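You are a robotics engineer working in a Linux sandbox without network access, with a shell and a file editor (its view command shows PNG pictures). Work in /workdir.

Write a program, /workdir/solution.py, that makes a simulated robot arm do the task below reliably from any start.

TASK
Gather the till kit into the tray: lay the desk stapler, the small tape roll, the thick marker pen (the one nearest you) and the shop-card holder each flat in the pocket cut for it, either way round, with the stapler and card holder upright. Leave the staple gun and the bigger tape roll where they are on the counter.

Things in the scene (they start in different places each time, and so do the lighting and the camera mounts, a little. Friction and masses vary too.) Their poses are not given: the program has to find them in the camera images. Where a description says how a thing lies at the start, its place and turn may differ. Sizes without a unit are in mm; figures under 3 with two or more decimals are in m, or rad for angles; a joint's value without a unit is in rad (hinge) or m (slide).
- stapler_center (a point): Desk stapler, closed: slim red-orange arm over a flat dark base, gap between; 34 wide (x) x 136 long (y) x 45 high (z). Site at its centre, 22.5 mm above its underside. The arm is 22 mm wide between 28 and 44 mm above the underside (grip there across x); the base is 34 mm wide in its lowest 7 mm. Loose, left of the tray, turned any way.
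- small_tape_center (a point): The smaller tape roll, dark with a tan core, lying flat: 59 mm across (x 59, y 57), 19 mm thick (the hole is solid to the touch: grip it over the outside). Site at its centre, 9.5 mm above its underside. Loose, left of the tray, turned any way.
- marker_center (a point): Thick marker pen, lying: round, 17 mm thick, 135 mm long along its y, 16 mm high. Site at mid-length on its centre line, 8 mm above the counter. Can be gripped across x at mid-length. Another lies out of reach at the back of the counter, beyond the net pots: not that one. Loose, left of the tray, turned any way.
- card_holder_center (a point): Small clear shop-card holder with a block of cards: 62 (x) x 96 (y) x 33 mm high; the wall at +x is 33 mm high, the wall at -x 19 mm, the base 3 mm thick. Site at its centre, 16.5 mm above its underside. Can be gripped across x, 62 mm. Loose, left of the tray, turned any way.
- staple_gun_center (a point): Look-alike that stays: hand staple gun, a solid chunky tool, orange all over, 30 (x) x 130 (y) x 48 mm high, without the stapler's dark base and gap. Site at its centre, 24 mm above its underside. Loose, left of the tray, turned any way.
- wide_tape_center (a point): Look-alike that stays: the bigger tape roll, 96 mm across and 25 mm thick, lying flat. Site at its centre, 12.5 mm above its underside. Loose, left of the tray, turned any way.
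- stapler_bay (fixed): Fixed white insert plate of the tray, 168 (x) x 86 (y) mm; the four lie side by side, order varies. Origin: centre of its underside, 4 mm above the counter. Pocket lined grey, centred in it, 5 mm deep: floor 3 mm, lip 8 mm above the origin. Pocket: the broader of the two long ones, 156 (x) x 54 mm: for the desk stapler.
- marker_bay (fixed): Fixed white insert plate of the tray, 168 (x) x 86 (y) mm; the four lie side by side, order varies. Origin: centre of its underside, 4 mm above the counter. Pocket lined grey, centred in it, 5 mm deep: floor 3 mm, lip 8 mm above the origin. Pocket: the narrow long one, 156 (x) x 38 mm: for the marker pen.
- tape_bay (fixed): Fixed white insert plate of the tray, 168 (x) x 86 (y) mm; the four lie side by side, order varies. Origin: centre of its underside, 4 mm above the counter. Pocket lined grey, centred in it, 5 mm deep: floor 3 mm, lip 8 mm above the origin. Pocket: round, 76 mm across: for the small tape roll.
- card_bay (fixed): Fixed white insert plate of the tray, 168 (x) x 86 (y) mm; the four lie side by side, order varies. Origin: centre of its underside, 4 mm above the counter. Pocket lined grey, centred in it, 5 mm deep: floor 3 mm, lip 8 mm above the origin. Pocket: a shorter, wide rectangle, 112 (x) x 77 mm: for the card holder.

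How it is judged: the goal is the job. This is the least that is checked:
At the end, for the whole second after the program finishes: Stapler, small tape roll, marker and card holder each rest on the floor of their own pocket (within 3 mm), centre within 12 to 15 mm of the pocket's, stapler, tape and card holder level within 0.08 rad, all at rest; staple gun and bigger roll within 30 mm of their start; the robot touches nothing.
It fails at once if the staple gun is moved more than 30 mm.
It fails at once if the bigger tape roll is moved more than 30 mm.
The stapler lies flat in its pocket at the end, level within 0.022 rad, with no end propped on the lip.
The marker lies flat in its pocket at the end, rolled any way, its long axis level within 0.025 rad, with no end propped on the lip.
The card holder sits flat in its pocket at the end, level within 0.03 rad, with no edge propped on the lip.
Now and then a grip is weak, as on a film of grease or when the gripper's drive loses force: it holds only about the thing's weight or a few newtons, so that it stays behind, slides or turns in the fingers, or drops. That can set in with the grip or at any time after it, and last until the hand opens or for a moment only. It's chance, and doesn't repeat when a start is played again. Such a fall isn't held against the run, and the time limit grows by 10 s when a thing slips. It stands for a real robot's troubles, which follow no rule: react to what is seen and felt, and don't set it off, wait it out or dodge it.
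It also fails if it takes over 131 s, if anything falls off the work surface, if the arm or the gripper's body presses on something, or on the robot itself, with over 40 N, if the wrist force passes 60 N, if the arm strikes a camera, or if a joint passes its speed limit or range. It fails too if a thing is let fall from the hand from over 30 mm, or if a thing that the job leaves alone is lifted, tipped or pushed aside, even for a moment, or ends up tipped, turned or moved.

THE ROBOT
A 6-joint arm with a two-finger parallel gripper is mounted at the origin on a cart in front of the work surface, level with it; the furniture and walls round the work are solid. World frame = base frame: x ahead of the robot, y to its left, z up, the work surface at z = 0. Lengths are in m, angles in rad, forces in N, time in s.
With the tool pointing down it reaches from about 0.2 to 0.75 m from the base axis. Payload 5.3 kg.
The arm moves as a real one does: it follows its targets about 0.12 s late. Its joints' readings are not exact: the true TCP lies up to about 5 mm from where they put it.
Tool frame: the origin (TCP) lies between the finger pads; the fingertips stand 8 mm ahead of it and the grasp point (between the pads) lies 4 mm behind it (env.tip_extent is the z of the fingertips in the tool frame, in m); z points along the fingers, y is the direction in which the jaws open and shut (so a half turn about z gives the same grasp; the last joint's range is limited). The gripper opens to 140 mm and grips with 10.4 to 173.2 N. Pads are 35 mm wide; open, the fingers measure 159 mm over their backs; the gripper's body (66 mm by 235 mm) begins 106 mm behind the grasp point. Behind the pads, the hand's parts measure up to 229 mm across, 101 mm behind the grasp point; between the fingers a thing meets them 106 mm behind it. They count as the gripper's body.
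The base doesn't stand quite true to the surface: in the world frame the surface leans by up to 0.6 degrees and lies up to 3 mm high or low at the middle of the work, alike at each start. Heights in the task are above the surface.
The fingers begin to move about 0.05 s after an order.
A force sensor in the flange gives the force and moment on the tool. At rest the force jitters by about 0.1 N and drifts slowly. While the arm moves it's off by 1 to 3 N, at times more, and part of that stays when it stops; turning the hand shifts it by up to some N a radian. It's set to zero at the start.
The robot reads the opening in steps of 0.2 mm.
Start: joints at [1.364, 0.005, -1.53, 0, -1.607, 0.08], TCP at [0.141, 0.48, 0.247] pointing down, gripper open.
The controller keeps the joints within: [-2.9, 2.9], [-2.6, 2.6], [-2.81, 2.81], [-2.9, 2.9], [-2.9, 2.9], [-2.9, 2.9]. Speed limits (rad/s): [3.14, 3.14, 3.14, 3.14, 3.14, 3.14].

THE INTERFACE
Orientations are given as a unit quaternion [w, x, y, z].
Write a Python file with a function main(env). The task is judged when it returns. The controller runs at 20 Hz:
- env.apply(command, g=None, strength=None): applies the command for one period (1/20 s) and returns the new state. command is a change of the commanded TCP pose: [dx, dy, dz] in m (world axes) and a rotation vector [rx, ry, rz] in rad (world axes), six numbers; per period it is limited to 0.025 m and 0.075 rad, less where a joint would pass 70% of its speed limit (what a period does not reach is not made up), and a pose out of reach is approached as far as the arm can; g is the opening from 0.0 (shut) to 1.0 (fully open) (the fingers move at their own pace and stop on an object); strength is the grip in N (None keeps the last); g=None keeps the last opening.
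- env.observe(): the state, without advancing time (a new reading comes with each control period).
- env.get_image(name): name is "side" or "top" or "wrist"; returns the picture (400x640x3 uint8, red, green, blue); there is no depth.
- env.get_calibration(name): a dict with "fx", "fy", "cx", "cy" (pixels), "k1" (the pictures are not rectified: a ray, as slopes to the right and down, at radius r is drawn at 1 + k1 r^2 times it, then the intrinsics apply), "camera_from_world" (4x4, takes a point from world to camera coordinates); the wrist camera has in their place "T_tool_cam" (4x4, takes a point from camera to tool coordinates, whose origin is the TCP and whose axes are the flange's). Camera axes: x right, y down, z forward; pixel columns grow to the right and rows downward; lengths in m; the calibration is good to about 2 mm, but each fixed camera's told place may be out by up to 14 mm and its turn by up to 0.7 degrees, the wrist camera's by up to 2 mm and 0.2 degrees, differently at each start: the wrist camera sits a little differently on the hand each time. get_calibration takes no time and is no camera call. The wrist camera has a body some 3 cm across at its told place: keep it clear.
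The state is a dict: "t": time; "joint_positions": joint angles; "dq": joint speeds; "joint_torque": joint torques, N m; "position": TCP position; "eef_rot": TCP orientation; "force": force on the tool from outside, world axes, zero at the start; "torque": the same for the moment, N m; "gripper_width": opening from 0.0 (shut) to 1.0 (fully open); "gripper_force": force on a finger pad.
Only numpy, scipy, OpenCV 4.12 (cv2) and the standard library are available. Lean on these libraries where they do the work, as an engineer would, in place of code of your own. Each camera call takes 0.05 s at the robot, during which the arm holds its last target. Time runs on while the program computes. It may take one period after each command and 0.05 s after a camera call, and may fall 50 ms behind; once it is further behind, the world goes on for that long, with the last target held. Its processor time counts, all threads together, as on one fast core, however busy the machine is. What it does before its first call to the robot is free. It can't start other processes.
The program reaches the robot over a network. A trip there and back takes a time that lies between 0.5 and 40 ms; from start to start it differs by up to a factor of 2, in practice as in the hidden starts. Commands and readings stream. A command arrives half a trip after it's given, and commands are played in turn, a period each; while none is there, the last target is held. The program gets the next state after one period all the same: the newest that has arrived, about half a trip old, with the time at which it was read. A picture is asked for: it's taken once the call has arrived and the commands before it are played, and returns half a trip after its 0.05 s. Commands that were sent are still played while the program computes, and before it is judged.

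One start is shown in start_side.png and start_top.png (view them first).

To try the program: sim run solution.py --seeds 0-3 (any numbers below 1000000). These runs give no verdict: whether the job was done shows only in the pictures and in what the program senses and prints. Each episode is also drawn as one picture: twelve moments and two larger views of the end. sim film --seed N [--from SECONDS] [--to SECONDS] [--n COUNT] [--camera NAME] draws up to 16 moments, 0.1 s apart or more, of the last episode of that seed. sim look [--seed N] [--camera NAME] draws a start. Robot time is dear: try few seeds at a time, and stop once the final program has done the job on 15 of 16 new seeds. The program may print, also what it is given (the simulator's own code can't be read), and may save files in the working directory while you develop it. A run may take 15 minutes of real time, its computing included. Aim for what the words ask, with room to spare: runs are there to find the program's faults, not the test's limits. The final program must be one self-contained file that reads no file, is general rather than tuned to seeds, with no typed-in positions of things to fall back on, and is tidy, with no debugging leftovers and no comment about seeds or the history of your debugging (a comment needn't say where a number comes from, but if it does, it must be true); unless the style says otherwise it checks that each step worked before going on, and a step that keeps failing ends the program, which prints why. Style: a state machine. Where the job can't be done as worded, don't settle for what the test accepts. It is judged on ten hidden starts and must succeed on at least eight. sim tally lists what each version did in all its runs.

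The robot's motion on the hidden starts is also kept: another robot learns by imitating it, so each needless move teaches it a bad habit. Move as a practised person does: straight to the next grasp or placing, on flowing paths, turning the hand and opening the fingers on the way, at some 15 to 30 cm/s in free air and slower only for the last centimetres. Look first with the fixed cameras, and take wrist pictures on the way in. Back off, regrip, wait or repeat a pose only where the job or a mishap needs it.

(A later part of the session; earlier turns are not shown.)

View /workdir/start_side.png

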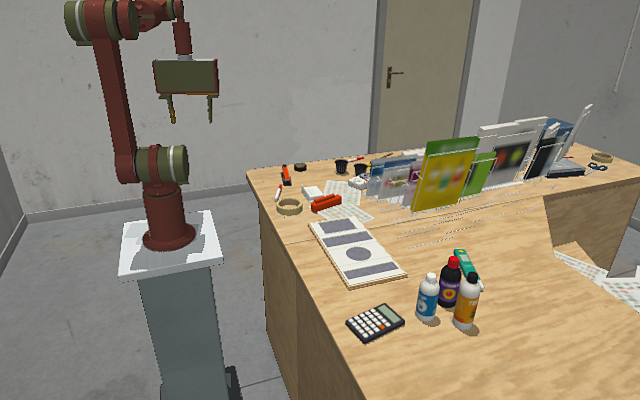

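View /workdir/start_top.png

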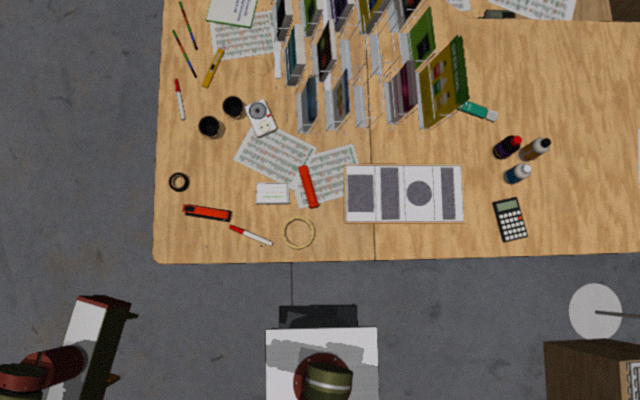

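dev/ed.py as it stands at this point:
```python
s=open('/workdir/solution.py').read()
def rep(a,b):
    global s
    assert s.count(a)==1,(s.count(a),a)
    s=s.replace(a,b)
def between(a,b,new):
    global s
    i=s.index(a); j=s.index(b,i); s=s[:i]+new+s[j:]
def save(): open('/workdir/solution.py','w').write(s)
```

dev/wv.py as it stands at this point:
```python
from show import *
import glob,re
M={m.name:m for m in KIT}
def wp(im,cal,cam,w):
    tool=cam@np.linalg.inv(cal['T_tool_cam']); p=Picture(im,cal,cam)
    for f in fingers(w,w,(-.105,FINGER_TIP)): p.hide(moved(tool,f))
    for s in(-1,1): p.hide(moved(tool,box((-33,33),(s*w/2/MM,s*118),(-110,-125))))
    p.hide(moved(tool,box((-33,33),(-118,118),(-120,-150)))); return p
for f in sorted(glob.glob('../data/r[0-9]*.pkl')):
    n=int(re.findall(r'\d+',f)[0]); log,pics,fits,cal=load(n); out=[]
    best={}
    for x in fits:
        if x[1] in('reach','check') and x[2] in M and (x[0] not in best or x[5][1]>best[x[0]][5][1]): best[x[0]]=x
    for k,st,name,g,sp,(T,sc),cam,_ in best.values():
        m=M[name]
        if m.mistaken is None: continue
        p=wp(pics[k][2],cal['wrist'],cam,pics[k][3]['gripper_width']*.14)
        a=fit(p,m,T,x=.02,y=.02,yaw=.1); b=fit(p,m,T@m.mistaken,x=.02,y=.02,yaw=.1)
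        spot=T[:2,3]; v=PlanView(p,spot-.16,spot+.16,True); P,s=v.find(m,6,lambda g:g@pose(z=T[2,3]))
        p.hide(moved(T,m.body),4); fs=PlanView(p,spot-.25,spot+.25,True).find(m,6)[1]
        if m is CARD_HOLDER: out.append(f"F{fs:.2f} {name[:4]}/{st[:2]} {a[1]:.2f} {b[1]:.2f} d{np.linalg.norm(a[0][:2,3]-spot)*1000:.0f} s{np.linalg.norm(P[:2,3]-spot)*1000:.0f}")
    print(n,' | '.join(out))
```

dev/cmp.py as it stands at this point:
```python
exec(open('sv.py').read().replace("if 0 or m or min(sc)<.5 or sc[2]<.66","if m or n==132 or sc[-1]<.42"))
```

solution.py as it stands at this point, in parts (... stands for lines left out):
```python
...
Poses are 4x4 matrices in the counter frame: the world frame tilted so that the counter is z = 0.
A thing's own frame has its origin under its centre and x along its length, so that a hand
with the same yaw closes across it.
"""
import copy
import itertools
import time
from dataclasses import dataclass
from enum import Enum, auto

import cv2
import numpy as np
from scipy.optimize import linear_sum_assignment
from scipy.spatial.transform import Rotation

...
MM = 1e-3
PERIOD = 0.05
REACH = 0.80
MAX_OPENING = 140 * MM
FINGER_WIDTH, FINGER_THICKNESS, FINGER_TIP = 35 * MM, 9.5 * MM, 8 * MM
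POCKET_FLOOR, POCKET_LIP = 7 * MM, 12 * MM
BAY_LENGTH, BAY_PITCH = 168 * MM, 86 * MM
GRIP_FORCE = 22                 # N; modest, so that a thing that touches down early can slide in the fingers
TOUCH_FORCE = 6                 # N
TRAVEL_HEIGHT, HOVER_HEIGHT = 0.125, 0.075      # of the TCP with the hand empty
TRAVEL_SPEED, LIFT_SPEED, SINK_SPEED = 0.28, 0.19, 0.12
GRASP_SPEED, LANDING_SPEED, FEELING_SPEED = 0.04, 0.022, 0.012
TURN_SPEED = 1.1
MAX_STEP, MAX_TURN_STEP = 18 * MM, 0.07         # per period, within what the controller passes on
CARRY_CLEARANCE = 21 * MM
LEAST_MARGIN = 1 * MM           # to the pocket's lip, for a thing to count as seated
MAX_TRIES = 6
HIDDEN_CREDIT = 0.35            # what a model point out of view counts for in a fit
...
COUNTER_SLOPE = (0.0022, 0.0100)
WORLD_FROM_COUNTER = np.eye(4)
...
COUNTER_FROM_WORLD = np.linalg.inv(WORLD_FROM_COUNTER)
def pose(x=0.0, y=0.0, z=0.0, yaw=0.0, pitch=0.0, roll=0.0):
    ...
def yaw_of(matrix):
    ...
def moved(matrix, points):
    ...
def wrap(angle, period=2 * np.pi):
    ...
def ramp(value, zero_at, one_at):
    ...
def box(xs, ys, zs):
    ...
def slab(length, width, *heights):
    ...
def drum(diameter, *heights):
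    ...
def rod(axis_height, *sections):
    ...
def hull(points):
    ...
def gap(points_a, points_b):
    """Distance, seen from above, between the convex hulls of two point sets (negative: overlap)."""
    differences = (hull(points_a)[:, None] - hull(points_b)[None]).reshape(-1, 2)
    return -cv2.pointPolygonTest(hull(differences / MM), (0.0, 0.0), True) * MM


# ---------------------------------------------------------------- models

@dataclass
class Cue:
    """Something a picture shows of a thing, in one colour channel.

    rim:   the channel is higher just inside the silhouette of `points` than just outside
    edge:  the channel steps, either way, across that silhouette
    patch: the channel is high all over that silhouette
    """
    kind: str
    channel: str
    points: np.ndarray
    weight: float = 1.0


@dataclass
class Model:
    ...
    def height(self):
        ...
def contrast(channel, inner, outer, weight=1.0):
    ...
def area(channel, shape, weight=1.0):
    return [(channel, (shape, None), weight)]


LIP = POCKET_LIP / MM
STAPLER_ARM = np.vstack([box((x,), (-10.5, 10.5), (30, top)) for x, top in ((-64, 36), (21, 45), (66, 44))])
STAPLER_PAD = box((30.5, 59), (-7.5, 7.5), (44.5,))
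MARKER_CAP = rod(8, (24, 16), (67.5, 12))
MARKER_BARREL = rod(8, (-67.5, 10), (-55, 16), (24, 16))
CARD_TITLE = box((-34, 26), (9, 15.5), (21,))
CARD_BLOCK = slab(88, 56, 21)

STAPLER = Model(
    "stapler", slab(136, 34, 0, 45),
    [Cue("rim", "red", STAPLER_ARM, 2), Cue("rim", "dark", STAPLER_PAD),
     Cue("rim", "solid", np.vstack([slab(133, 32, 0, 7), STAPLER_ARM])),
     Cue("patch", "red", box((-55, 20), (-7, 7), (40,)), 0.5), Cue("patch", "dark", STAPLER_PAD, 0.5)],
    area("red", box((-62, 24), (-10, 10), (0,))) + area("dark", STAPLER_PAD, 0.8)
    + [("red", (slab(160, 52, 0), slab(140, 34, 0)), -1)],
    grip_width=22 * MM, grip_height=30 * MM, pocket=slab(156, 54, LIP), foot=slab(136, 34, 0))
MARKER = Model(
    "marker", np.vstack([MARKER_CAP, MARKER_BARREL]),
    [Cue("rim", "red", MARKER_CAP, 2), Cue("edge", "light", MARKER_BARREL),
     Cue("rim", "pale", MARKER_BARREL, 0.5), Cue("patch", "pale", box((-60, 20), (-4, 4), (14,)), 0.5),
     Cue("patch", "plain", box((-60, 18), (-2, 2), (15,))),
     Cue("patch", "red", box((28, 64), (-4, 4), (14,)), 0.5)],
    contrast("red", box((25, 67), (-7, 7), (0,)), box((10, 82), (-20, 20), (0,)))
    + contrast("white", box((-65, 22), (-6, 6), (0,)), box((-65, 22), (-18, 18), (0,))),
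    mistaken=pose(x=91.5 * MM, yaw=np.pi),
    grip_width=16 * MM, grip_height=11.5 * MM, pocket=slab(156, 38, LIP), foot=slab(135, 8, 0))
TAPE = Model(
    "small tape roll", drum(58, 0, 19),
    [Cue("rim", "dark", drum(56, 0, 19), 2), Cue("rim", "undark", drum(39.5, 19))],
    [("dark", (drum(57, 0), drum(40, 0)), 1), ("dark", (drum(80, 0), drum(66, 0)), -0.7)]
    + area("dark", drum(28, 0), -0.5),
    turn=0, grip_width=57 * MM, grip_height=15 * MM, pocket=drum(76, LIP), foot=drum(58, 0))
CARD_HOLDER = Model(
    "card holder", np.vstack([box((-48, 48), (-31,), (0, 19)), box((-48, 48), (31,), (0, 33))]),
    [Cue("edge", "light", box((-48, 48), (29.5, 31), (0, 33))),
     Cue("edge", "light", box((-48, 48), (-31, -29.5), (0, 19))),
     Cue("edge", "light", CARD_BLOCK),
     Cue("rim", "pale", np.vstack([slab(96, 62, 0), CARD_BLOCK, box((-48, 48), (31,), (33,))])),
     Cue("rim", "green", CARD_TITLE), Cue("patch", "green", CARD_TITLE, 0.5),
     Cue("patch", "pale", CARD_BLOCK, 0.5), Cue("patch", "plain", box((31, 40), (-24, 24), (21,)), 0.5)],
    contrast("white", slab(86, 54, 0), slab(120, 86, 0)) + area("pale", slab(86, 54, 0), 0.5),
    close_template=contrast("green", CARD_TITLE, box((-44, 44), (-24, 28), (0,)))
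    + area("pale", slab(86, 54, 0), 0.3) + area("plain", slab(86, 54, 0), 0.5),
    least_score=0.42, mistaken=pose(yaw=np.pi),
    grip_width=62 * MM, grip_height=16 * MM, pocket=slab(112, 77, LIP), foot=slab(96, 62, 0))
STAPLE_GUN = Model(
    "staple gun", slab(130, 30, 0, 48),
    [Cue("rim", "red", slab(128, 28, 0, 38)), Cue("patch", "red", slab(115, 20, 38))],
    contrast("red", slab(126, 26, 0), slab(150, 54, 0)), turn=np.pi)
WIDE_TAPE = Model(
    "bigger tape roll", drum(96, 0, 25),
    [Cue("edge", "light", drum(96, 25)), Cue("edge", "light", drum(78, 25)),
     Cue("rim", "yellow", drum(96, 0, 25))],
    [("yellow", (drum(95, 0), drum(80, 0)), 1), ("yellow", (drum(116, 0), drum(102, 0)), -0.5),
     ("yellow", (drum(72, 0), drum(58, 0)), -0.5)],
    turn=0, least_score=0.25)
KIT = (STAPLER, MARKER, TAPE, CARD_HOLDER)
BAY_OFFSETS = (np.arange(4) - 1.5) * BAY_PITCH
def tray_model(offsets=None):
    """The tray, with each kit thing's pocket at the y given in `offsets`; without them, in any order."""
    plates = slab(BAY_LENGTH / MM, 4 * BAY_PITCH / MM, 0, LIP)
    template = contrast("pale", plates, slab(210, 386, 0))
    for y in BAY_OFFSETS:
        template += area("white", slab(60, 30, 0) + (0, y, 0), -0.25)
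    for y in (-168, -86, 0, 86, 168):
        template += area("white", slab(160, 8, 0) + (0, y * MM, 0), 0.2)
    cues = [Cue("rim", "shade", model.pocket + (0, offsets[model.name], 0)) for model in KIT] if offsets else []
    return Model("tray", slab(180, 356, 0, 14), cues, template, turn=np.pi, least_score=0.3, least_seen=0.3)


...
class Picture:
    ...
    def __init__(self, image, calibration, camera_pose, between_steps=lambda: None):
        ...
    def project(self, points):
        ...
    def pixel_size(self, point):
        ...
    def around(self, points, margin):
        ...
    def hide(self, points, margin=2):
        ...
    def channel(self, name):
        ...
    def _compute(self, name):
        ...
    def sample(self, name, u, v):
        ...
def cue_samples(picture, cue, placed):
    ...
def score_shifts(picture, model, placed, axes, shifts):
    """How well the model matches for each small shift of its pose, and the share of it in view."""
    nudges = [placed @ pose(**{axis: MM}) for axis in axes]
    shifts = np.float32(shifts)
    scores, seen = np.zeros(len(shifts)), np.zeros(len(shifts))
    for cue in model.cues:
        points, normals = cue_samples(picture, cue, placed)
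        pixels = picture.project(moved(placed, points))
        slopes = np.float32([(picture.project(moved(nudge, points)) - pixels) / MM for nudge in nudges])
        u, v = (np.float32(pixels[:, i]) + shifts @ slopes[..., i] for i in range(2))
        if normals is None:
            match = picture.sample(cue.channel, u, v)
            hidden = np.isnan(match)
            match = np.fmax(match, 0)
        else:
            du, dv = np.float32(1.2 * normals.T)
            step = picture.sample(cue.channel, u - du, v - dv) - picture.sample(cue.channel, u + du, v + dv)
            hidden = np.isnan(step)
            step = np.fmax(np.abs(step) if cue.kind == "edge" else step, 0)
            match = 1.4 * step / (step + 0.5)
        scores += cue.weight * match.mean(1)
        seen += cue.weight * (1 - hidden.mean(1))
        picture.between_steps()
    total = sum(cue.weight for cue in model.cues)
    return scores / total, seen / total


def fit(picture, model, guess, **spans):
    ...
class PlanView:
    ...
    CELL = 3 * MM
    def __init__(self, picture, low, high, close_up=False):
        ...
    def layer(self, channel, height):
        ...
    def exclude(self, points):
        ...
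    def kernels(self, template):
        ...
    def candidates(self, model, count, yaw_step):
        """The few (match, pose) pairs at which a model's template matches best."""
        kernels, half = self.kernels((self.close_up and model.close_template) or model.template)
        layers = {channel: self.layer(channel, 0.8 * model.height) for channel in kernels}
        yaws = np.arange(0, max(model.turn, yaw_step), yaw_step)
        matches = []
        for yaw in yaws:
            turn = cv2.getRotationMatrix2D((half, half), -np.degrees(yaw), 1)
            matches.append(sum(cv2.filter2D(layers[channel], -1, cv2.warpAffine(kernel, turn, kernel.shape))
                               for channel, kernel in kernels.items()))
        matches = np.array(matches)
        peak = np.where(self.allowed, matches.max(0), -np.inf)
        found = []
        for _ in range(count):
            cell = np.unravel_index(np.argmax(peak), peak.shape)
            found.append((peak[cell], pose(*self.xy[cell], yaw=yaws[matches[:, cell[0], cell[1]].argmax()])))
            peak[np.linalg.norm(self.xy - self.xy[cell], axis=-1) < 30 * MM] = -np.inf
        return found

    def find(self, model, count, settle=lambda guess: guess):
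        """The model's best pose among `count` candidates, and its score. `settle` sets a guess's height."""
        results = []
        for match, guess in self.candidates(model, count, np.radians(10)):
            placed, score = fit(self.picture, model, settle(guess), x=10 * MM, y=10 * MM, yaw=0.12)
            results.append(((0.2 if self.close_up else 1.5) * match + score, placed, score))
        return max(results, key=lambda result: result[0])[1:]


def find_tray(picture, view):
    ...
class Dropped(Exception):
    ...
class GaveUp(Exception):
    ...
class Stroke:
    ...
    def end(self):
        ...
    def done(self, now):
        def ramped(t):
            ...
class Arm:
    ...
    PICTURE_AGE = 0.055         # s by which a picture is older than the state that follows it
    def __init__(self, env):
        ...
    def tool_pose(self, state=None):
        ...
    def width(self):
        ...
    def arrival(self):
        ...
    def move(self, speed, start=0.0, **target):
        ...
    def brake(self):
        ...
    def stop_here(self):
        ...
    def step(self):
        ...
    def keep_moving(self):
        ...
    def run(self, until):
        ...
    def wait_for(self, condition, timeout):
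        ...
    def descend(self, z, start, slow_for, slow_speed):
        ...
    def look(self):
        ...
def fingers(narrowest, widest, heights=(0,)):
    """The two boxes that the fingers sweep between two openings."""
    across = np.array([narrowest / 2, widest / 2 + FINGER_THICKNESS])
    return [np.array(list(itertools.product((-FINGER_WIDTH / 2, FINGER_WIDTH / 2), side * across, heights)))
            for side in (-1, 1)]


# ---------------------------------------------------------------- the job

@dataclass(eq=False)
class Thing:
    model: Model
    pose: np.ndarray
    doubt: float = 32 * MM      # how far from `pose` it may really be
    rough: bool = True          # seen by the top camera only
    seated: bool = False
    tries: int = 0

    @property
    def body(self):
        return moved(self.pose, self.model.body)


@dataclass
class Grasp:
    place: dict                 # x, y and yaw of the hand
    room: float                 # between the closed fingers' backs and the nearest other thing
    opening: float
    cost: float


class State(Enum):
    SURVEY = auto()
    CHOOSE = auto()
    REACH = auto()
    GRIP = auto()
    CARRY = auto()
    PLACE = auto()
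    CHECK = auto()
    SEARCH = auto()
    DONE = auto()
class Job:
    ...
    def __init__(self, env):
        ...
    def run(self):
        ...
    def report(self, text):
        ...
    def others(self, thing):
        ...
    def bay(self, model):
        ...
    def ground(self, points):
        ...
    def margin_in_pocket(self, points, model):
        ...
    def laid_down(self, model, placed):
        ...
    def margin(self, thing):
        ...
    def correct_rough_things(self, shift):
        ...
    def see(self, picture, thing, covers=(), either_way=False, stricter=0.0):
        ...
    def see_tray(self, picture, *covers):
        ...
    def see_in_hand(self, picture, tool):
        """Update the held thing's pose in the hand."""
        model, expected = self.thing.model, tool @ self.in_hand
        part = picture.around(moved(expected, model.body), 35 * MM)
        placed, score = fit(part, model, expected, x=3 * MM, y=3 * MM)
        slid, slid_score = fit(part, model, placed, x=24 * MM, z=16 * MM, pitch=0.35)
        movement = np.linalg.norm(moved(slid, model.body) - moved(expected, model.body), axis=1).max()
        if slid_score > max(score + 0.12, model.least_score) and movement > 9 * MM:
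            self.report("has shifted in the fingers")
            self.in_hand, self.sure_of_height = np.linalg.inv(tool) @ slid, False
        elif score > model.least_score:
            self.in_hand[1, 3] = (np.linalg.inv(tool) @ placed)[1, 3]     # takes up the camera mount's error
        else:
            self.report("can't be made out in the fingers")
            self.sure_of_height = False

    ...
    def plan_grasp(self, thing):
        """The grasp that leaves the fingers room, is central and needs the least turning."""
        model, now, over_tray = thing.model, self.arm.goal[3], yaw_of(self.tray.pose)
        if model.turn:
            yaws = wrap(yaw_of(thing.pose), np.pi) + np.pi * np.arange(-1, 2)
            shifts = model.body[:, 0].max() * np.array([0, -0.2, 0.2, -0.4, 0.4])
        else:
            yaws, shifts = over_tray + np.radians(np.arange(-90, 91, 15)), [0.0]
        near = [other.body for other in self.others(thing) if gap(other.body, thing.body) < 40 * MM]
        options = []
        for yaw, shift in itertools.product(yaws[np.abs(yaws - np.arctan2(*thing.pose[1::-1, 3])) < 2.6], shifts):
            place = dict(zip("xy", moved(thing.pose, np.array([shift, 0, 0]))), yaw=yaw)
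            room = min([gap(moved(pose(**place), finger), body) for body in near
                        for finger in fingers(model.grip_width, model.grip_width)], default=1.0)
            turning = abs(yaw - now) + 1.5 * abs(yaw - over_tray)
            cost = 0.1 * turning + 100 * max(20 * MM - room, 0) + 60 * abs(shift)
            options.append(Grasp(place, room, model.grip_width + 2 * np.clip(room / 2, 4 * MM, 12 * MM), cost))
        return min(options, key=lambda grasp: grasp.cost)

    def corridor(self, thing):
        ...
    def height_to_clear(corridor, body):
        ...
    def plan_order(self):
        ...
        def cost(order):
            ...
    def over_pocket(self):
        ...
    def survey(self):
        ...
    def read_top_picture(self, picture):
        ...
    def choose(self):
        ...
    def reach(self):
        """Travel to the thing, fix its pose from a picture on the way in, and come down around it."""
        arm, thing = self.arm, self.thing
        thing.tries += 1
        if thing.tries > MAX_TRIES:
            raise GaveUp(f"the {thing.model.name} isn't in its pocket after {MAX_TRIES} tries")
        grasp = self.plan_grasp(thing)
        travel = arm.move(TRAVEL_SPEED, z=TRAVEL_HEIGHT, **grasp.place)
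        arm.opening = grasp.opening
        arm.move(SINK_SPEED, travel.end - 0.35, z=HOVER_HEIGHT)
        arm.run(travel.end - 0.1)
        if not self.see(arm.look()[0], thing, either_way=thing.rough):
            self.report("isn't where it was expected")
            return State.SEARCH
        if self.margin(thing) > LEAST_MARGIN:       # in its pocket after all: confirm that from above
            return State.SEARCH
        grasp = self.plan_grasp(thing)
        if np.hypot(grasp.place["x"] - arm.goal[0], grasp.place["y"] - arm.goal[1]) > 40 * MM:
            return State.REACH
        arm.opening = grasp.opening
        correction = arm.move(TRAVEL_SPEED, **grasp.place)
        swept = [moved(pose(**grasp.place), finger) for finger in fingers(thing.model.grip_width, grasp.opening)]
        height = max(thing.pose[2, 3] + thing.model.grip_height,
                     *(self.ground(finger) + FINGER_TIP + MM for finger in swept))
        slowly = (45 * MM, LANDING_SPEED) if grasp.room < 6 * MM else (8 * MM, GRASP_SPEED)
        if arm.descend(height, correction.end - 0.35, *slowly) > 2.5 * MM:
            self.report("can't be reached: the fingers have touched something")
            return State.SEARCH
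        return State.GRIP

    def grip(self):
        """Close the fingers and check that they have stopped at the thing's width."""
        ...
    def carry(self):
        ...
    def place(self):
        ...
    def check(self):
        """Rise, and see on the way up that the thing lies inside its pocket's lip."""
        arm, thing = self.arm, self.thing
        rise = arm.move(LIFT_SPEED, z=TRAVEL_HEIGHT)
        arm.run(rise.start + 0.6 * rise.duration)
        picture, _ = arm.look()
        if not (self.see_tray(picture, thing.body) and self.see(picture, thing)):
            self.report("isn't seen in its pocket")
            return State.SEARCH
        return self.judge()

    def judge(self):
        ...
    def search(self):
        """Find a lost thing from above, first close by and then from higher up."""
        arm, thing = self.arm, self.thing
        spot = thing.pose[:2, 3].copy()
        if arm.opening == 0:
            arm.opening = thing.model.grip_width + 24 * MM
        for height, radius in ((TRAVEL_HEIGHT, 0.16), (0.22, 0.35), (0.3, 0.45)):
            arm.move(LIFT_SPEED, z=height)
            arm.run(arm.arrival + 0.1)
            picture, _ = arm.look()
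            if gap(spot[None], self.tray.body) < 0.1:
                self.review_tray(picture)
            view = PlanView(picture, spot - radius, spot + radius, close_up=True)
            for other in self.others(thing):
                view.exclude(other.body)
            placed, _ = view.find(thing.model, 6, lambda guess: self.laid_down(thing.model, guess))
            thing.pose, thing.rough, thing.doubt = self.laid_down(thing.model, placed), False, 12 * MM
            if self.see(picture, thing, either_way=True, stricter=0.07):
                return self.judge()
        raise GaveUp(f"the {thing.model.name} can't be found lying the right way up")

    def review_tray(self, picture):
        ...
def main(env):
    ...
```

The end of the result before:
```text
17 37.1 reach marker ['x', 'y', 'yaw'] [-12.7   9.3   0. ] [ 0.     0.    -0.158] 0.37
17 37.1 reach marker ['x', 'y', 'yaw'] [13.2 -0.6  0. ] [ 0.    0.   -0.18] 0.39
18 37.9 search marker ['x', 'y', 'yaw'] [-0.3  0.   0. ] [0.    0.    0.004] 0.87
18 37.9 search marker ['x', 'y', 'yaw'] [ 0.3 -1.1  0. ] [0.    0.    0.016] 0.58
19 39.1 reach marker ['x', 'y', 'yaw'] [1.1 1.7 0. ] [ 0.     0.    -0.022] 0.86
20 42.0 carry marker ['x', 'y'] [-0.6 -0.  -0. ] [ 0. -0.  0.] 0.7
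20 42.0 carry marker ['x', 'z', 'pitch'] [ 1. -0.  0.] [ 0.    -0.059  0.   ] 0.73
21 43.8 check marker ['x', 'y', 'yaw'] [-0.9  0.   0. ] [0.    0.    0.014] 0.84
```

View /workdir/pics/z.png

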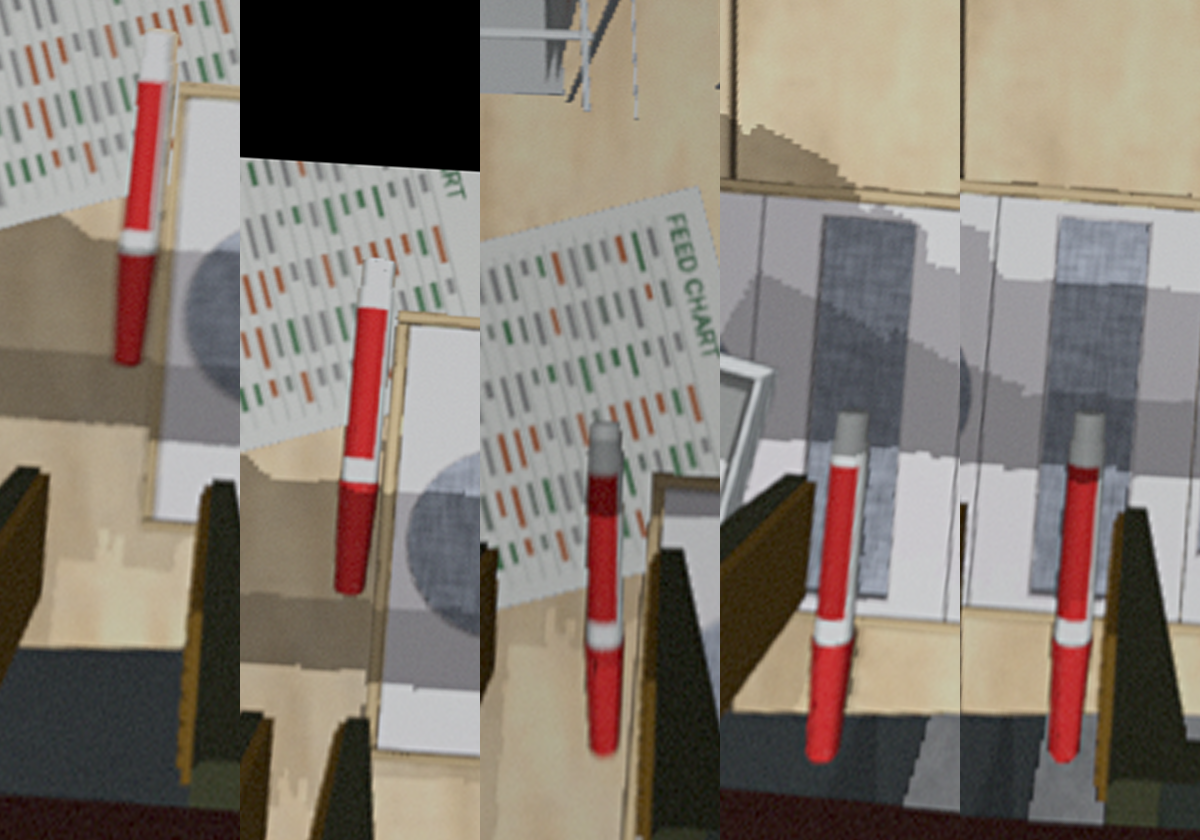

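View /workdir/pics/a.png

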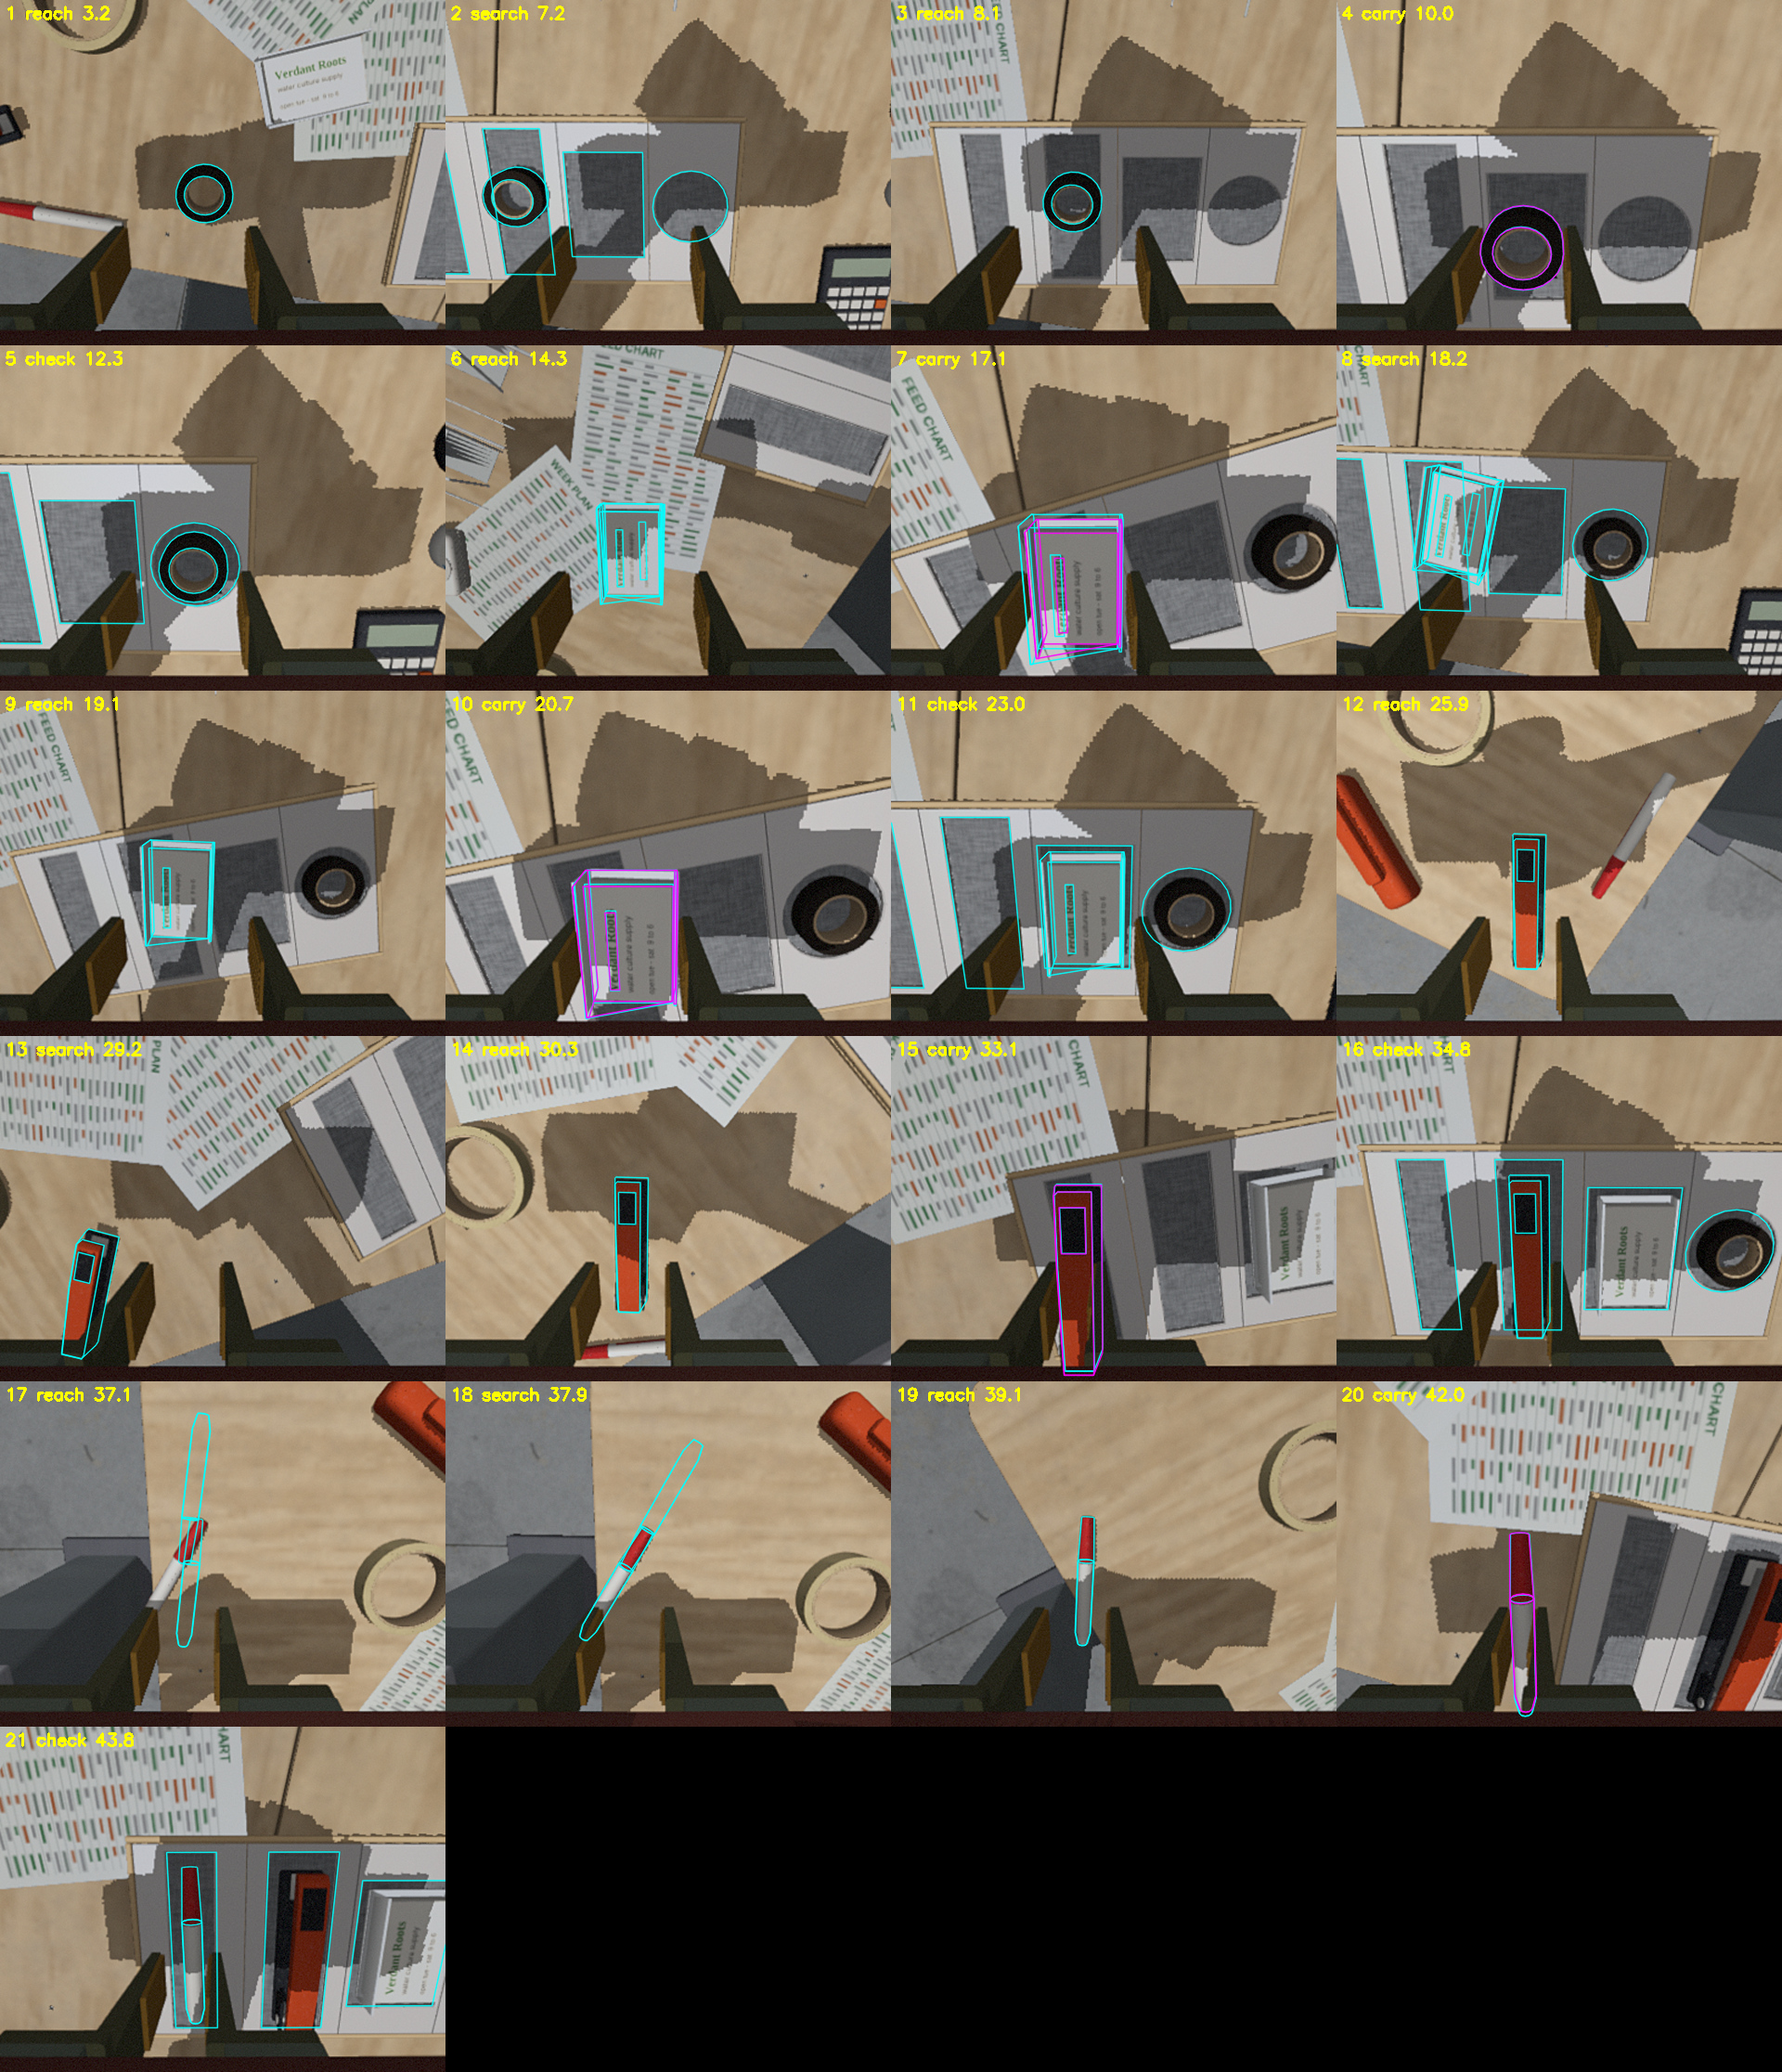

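```bash
cd /workdir/dev; python3 - <<'E'
from ed import *
rep("""    patch: the channel is high all over that silhouette
""","""    patch: the channel is high all over that silhouette

    A cue with a `side` holds only while that side of the thing is up.
""")
rep("    weight: float = 1.0\n\n","    weight: float = 1.0\n    side: str = None\n\n")
between("MARKER = Model(","TAPE = Model(",'''MARKER = Model(
    "marker", np.vstack([MARKER_CAP, MARKER_BARREL]),
    [Cue("rim", "red", MARKER_CAP, 2), Cue("patch", "red", box((28, 64), (-4, 4), (14,)), 0.5),
     Cue("edge", "light", MARKER_BARREL),
     Cue("rim", "pale", MARKER_BARREL, 0.5, "bare"),
     Cue("patch", "pale", box((-60, 20), (-4, 4), (14,)), 0.5, "bare"),
     Cue("patch", "plain", box((-60, 18), (-2, 2), (15,)), 1, "bare"),
     Cue("rim", "red", MARKER_LABEL, 1, "label"),
     Cue("patch", "red", box((-42, 11), (-3, 3), (15,)), 1, "label"),
     Cue("patch", "pale", box((-65, -48), (-3, 3), (14,)), 0.5, "label")],
    contrast("red", box((25, 67), (-7, 7), (0,)), box((10, 82), (-20, 20), (0,)))
    + contrast("white", box((-65, 22), (-6, 6), (0,)), box((-65, 22), (-18, 18), (0,))),
    close_template=contrast("red", box((25, 67), (-7, 7), (0,)), box((15, 82), (-14, 14), (0,)))
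    + area("red", box((70, 90), (-7, 7), (0,)), -0.5) + area("red", box((-45, 14), (-6, 6), (0,)), 0.3)
    + area("pale", box((-65, -47), (-5, 5), (0,)), 0.2),
    mistaken=pose(x=91.5 * MM, yaw=np.pi),
    grip_width=16 * MM, grip_height=11.5 * MM, pocket=slab(156, 38, LIP), foot=slab(135, 8, 0))
''')
rep("CARD_TITLE = box","MARKER_LABEL = rod(10, (-45, 12), (14, 12))\nCARD_TITLE = box")
rep("""    scores, seen = np.zeros(len(shifts)), np.zeros(len(shifts))
    for cue in model.cues:""","""    results = []
    for cue in model.cues:""")
between("        scores += cue.weight","def fit(",'''        results.append((match.mean(1), 1 - hidden.mean(1)))
        picture.between_steps()
    sides = sorted({cue.side for cue in model.cues if cue.side}) or [None]
    weights = np.array([[cue.weight * (cue.side in (None, side)) for cue in model.cues] for side in sides])
    scores, seen = np.einsum("sc,cks->ks", [[1.0]], [[[1.0]]]) if False else (None, None)


''')
between('    scores, seen = np.einsum(','def fit(','''    scores, seen = weights / weights.sum(1, keepdims=True) @ np.swapaxes(results, 0, 1)
    best_side = np.argmax(scores - HIDDEN_CREDIT * seen, axis=0), np.arange(len(shifts))
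    return scores[best_side], seen[best_side]


''')
rep("import dataclass\n","import dataclass, replace\n")
rep("        model, expected = self.thing.model, tool @ self.in_hand\n","        model, expected = replace(self.thing.model, least_seen=0.4), tool @ self.in_hand\n")
rep("least_score=0.3, least_seen=0.3","least_score=0.25, least_seen=0.3")
rep("axis=-1) < 30 * MM] = -np.inf","axis=-1) < (18 if self.close_up else 30) * MM] = -np.inf")
rep("view.find(thing.model, 6,","view.find(thing.model, 8,")
rep("""        if not (self.see_tray(picture, thing.body) and self.see(picture, thing)):
""","""        self.see_tray(picture, thing.body)
        if not self.see(picture, thing):
""")
rep("np.clip(room / 2, 4 * MM, 12 * MM)","np.clip(room / 2, 6 * MM, 12 * MM)")
rep("""        near = [other.body for other in self.others(thing) if gap(other.body, thing.body) < 40 * MM]
""","""        obstacles = self.others(thing) + ([self.tray] if thing.pose[2, 3] == 0 else [])
        near = [other.body for other in obstacles if gap(other.body, thing.body) < 40 * MM]
""")
rep('''            return State.SEARCH
        return State.GRIP
''','''            return State.SEARCH
        if thing.pose[2, 3] == 0 and height - FINGER_TIP > 0.75 * thing.model.height:
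            return State.RAKE
        return State.GRIP

    def rake(self):
        """Draw a low thing that has rolled against the tray away from it, until both fingers can get down."""
        arm, thing = self.arm, self.thing
        hand = pose(*arm.goal)
        clear = [gap(moved(hand, finger), self.tray.body) for finger in fingers(arm.opening, arm.opening)]
        away = np.sign(clear[1] - clear[0]) * (22 * MM + max(-min(clear), 0) / 2)
        x, y, _ = moved(hand, np.array([0, away, 0]))
        arm.run(arm.move(GRASP_SPEED, x=x, y=y).end + 0.1)
        if arm.descend(thing.model.grip_height, arm.clock, 10 * MM, FEELING_SPEED) > 2.5 * MM:
            self.report("can't be drawn clear of the tray")
            return State.SEARCH
        return State.GRIP
''')
rep("    GRIP = auto()","    RAKE = auto()\n    GRIP = auto()")
save()
E
cat > mv.py <<'E'
exec(open('wv.py').read().split("for f in sorted")[0])
for n in (32,34,35,30,31,19,8,1,7,12):
    log,pics,fits,cal=load(n); out=[]
    for k in sorted({x[0] for x in fits if x[2]=='marker' and x[1] in('reach','search','check')}):
        x=max([x for x in fits if x[0]==k and x[2]=='marker'],key=lambda x:x[5][1]); T=x[5][0]
        p=wp(pics[k][2],cal['wrist'],x[6],pics[k][3]['gripper_width']*.14); spot=T[:2,3]
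        if n!=32: 
            a=fit(p,MARKER,T,x=.02,y=.02,yaw=.1); b=fit(p,MARKER,T@MARKER.mistaken,x=.02,y=.02,yaw=.1); out.append(f"{k}: {a[1]:.2f}/{b[1]:.2f}")
        P,s=PlanView(p,spot-.1,spot+.1,True).find(MARKER,8,lambda g:g@pose(z=T[2,3]))
        out.append(f"[{k} s{s:.2f} "+(f"{(P[:2,3]*1000).round()} {np.degrees(yaw_of(P)):.0f}]" if n==32 else f"d{np.linalg.norm(P[:2,3]-spot)*1000:.0f}]"))
    print(n,' '.join(out))
E
python3 mv.py; sed -i "s/if m or n==132 or sc\[-1\]<.42/if m or sc[2]<.7/" cmp.py; python3 cmp.py
```

```text
32 [7 s0.70 [571.  27.] 146] [8 s0.78 [531. -78.] 175] [9 s0.77 [531. -77.] 174] [10 s0.88 [531. -77.] 175] [11 s0.79 [535. -77.] 175] [12 s0.57 [480. -90.] 13] [13 s0.85 [529. -76.] 175] [14 s0.82 [531. -77.] 175] [15 s0.82 [530. -71.] 179] [16 s0.64 [506. -71.] 1] [18 s0.67 [ 470. -222.] 171] [20 s0.78 [ 404. -212.] 176] [24 s0.67 [ 384. -211.] -4] [25 s0.79 [ 404. -214.] 176]
34 1: 0.79/0.29 [1 s0.56 d91] 2: 0.83/0.63 [2 s0.83 d0] 3: 0.77/0.61 [3 s0.77 d0] 5: 0.74/0.35 [5 s0.74 d0]
35 17: 0.49/0.49 [17 s0.88 d88] 18: 0.87/0.58 [18 s0.87 d0] 19: 0.86/0.59 [19 s0.86 d0] 21: 0.84/0.57 [21 s0.84 d0]
30 7: 0.80/0.61 [7 s0.80 d0] 9: 0.77/0.33 [9 s0.78 d0] 10: 0.78/0.61 [10 s0.78 d0] 12: 0.76/0.33 [12 s0.77 d0]
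31 7: 0.87/0.59 [7 s0.87 d0] 9: 0.83/0.55 [9 s0.83 d0] 10: 0.80/0.58 [10 s0.80 d0] 12: 0.85/0.56 [12 s0.85 d0]
19 4: 0.56/0.45 [4 s0.56 d0] 6: 0.57/0.43 [6 s0.57 d0]
8 1: 0.71/0.56 [1 s0.71 d0] 3: 0.74/0.34 [3 s0.74 d0]
1 4: 0.78/0.60 [4 s0.78 d0] 6: 0.76/0.54 [6 s0.76 d0]
7 1: 0.78/0.43 [1 s0.78 d1] 3: 0.77/0.35 [3 s0.77 d0]
12 4: 0.80/0.60 [4 s0.80 d0] 6: 0.74/0.34 [6 s0.74 d0]
8 None [0.8  0.91 0.69 0.88 0.56 0.56] 1.27s room [45, 60, 27, 49] maxr 0.71 bayx 0.52 x@rack 0.57
19 None [0.81 0.88 0.6  0.84 0.68 0.48] 1.13s room [74, 1000, 1000, 1000] maxr 0.72 bayx 0.55 x@rack 0.61
21 None [0.81 0.82 0.61 0.83 0.64 0.59] 1.27s room [28, 46, 1000, 1000] maxr 0.66 bayx 0.57 x@rack 0.63
101 None [0.79 0.93 0.68 0.89 0.57 0.49] 1.10s room [1000, 26, 24, 1000] maxr 0.65 bayx 0.56 x@rack 0.57
104 None [0.8  0.89 0.67 0.9  0.65 0.45] 1.16s room [1000, 1000, 1000, 26] maxr 0.69 bayx 0.51 x@rack 0.51
131 None [0.8  0.94 0.65 0.89 0.61 0.64] 1.20s room [36, 1000, 26, 38] maxr 0.71 bayx 0.54 x@rack 0.58
```

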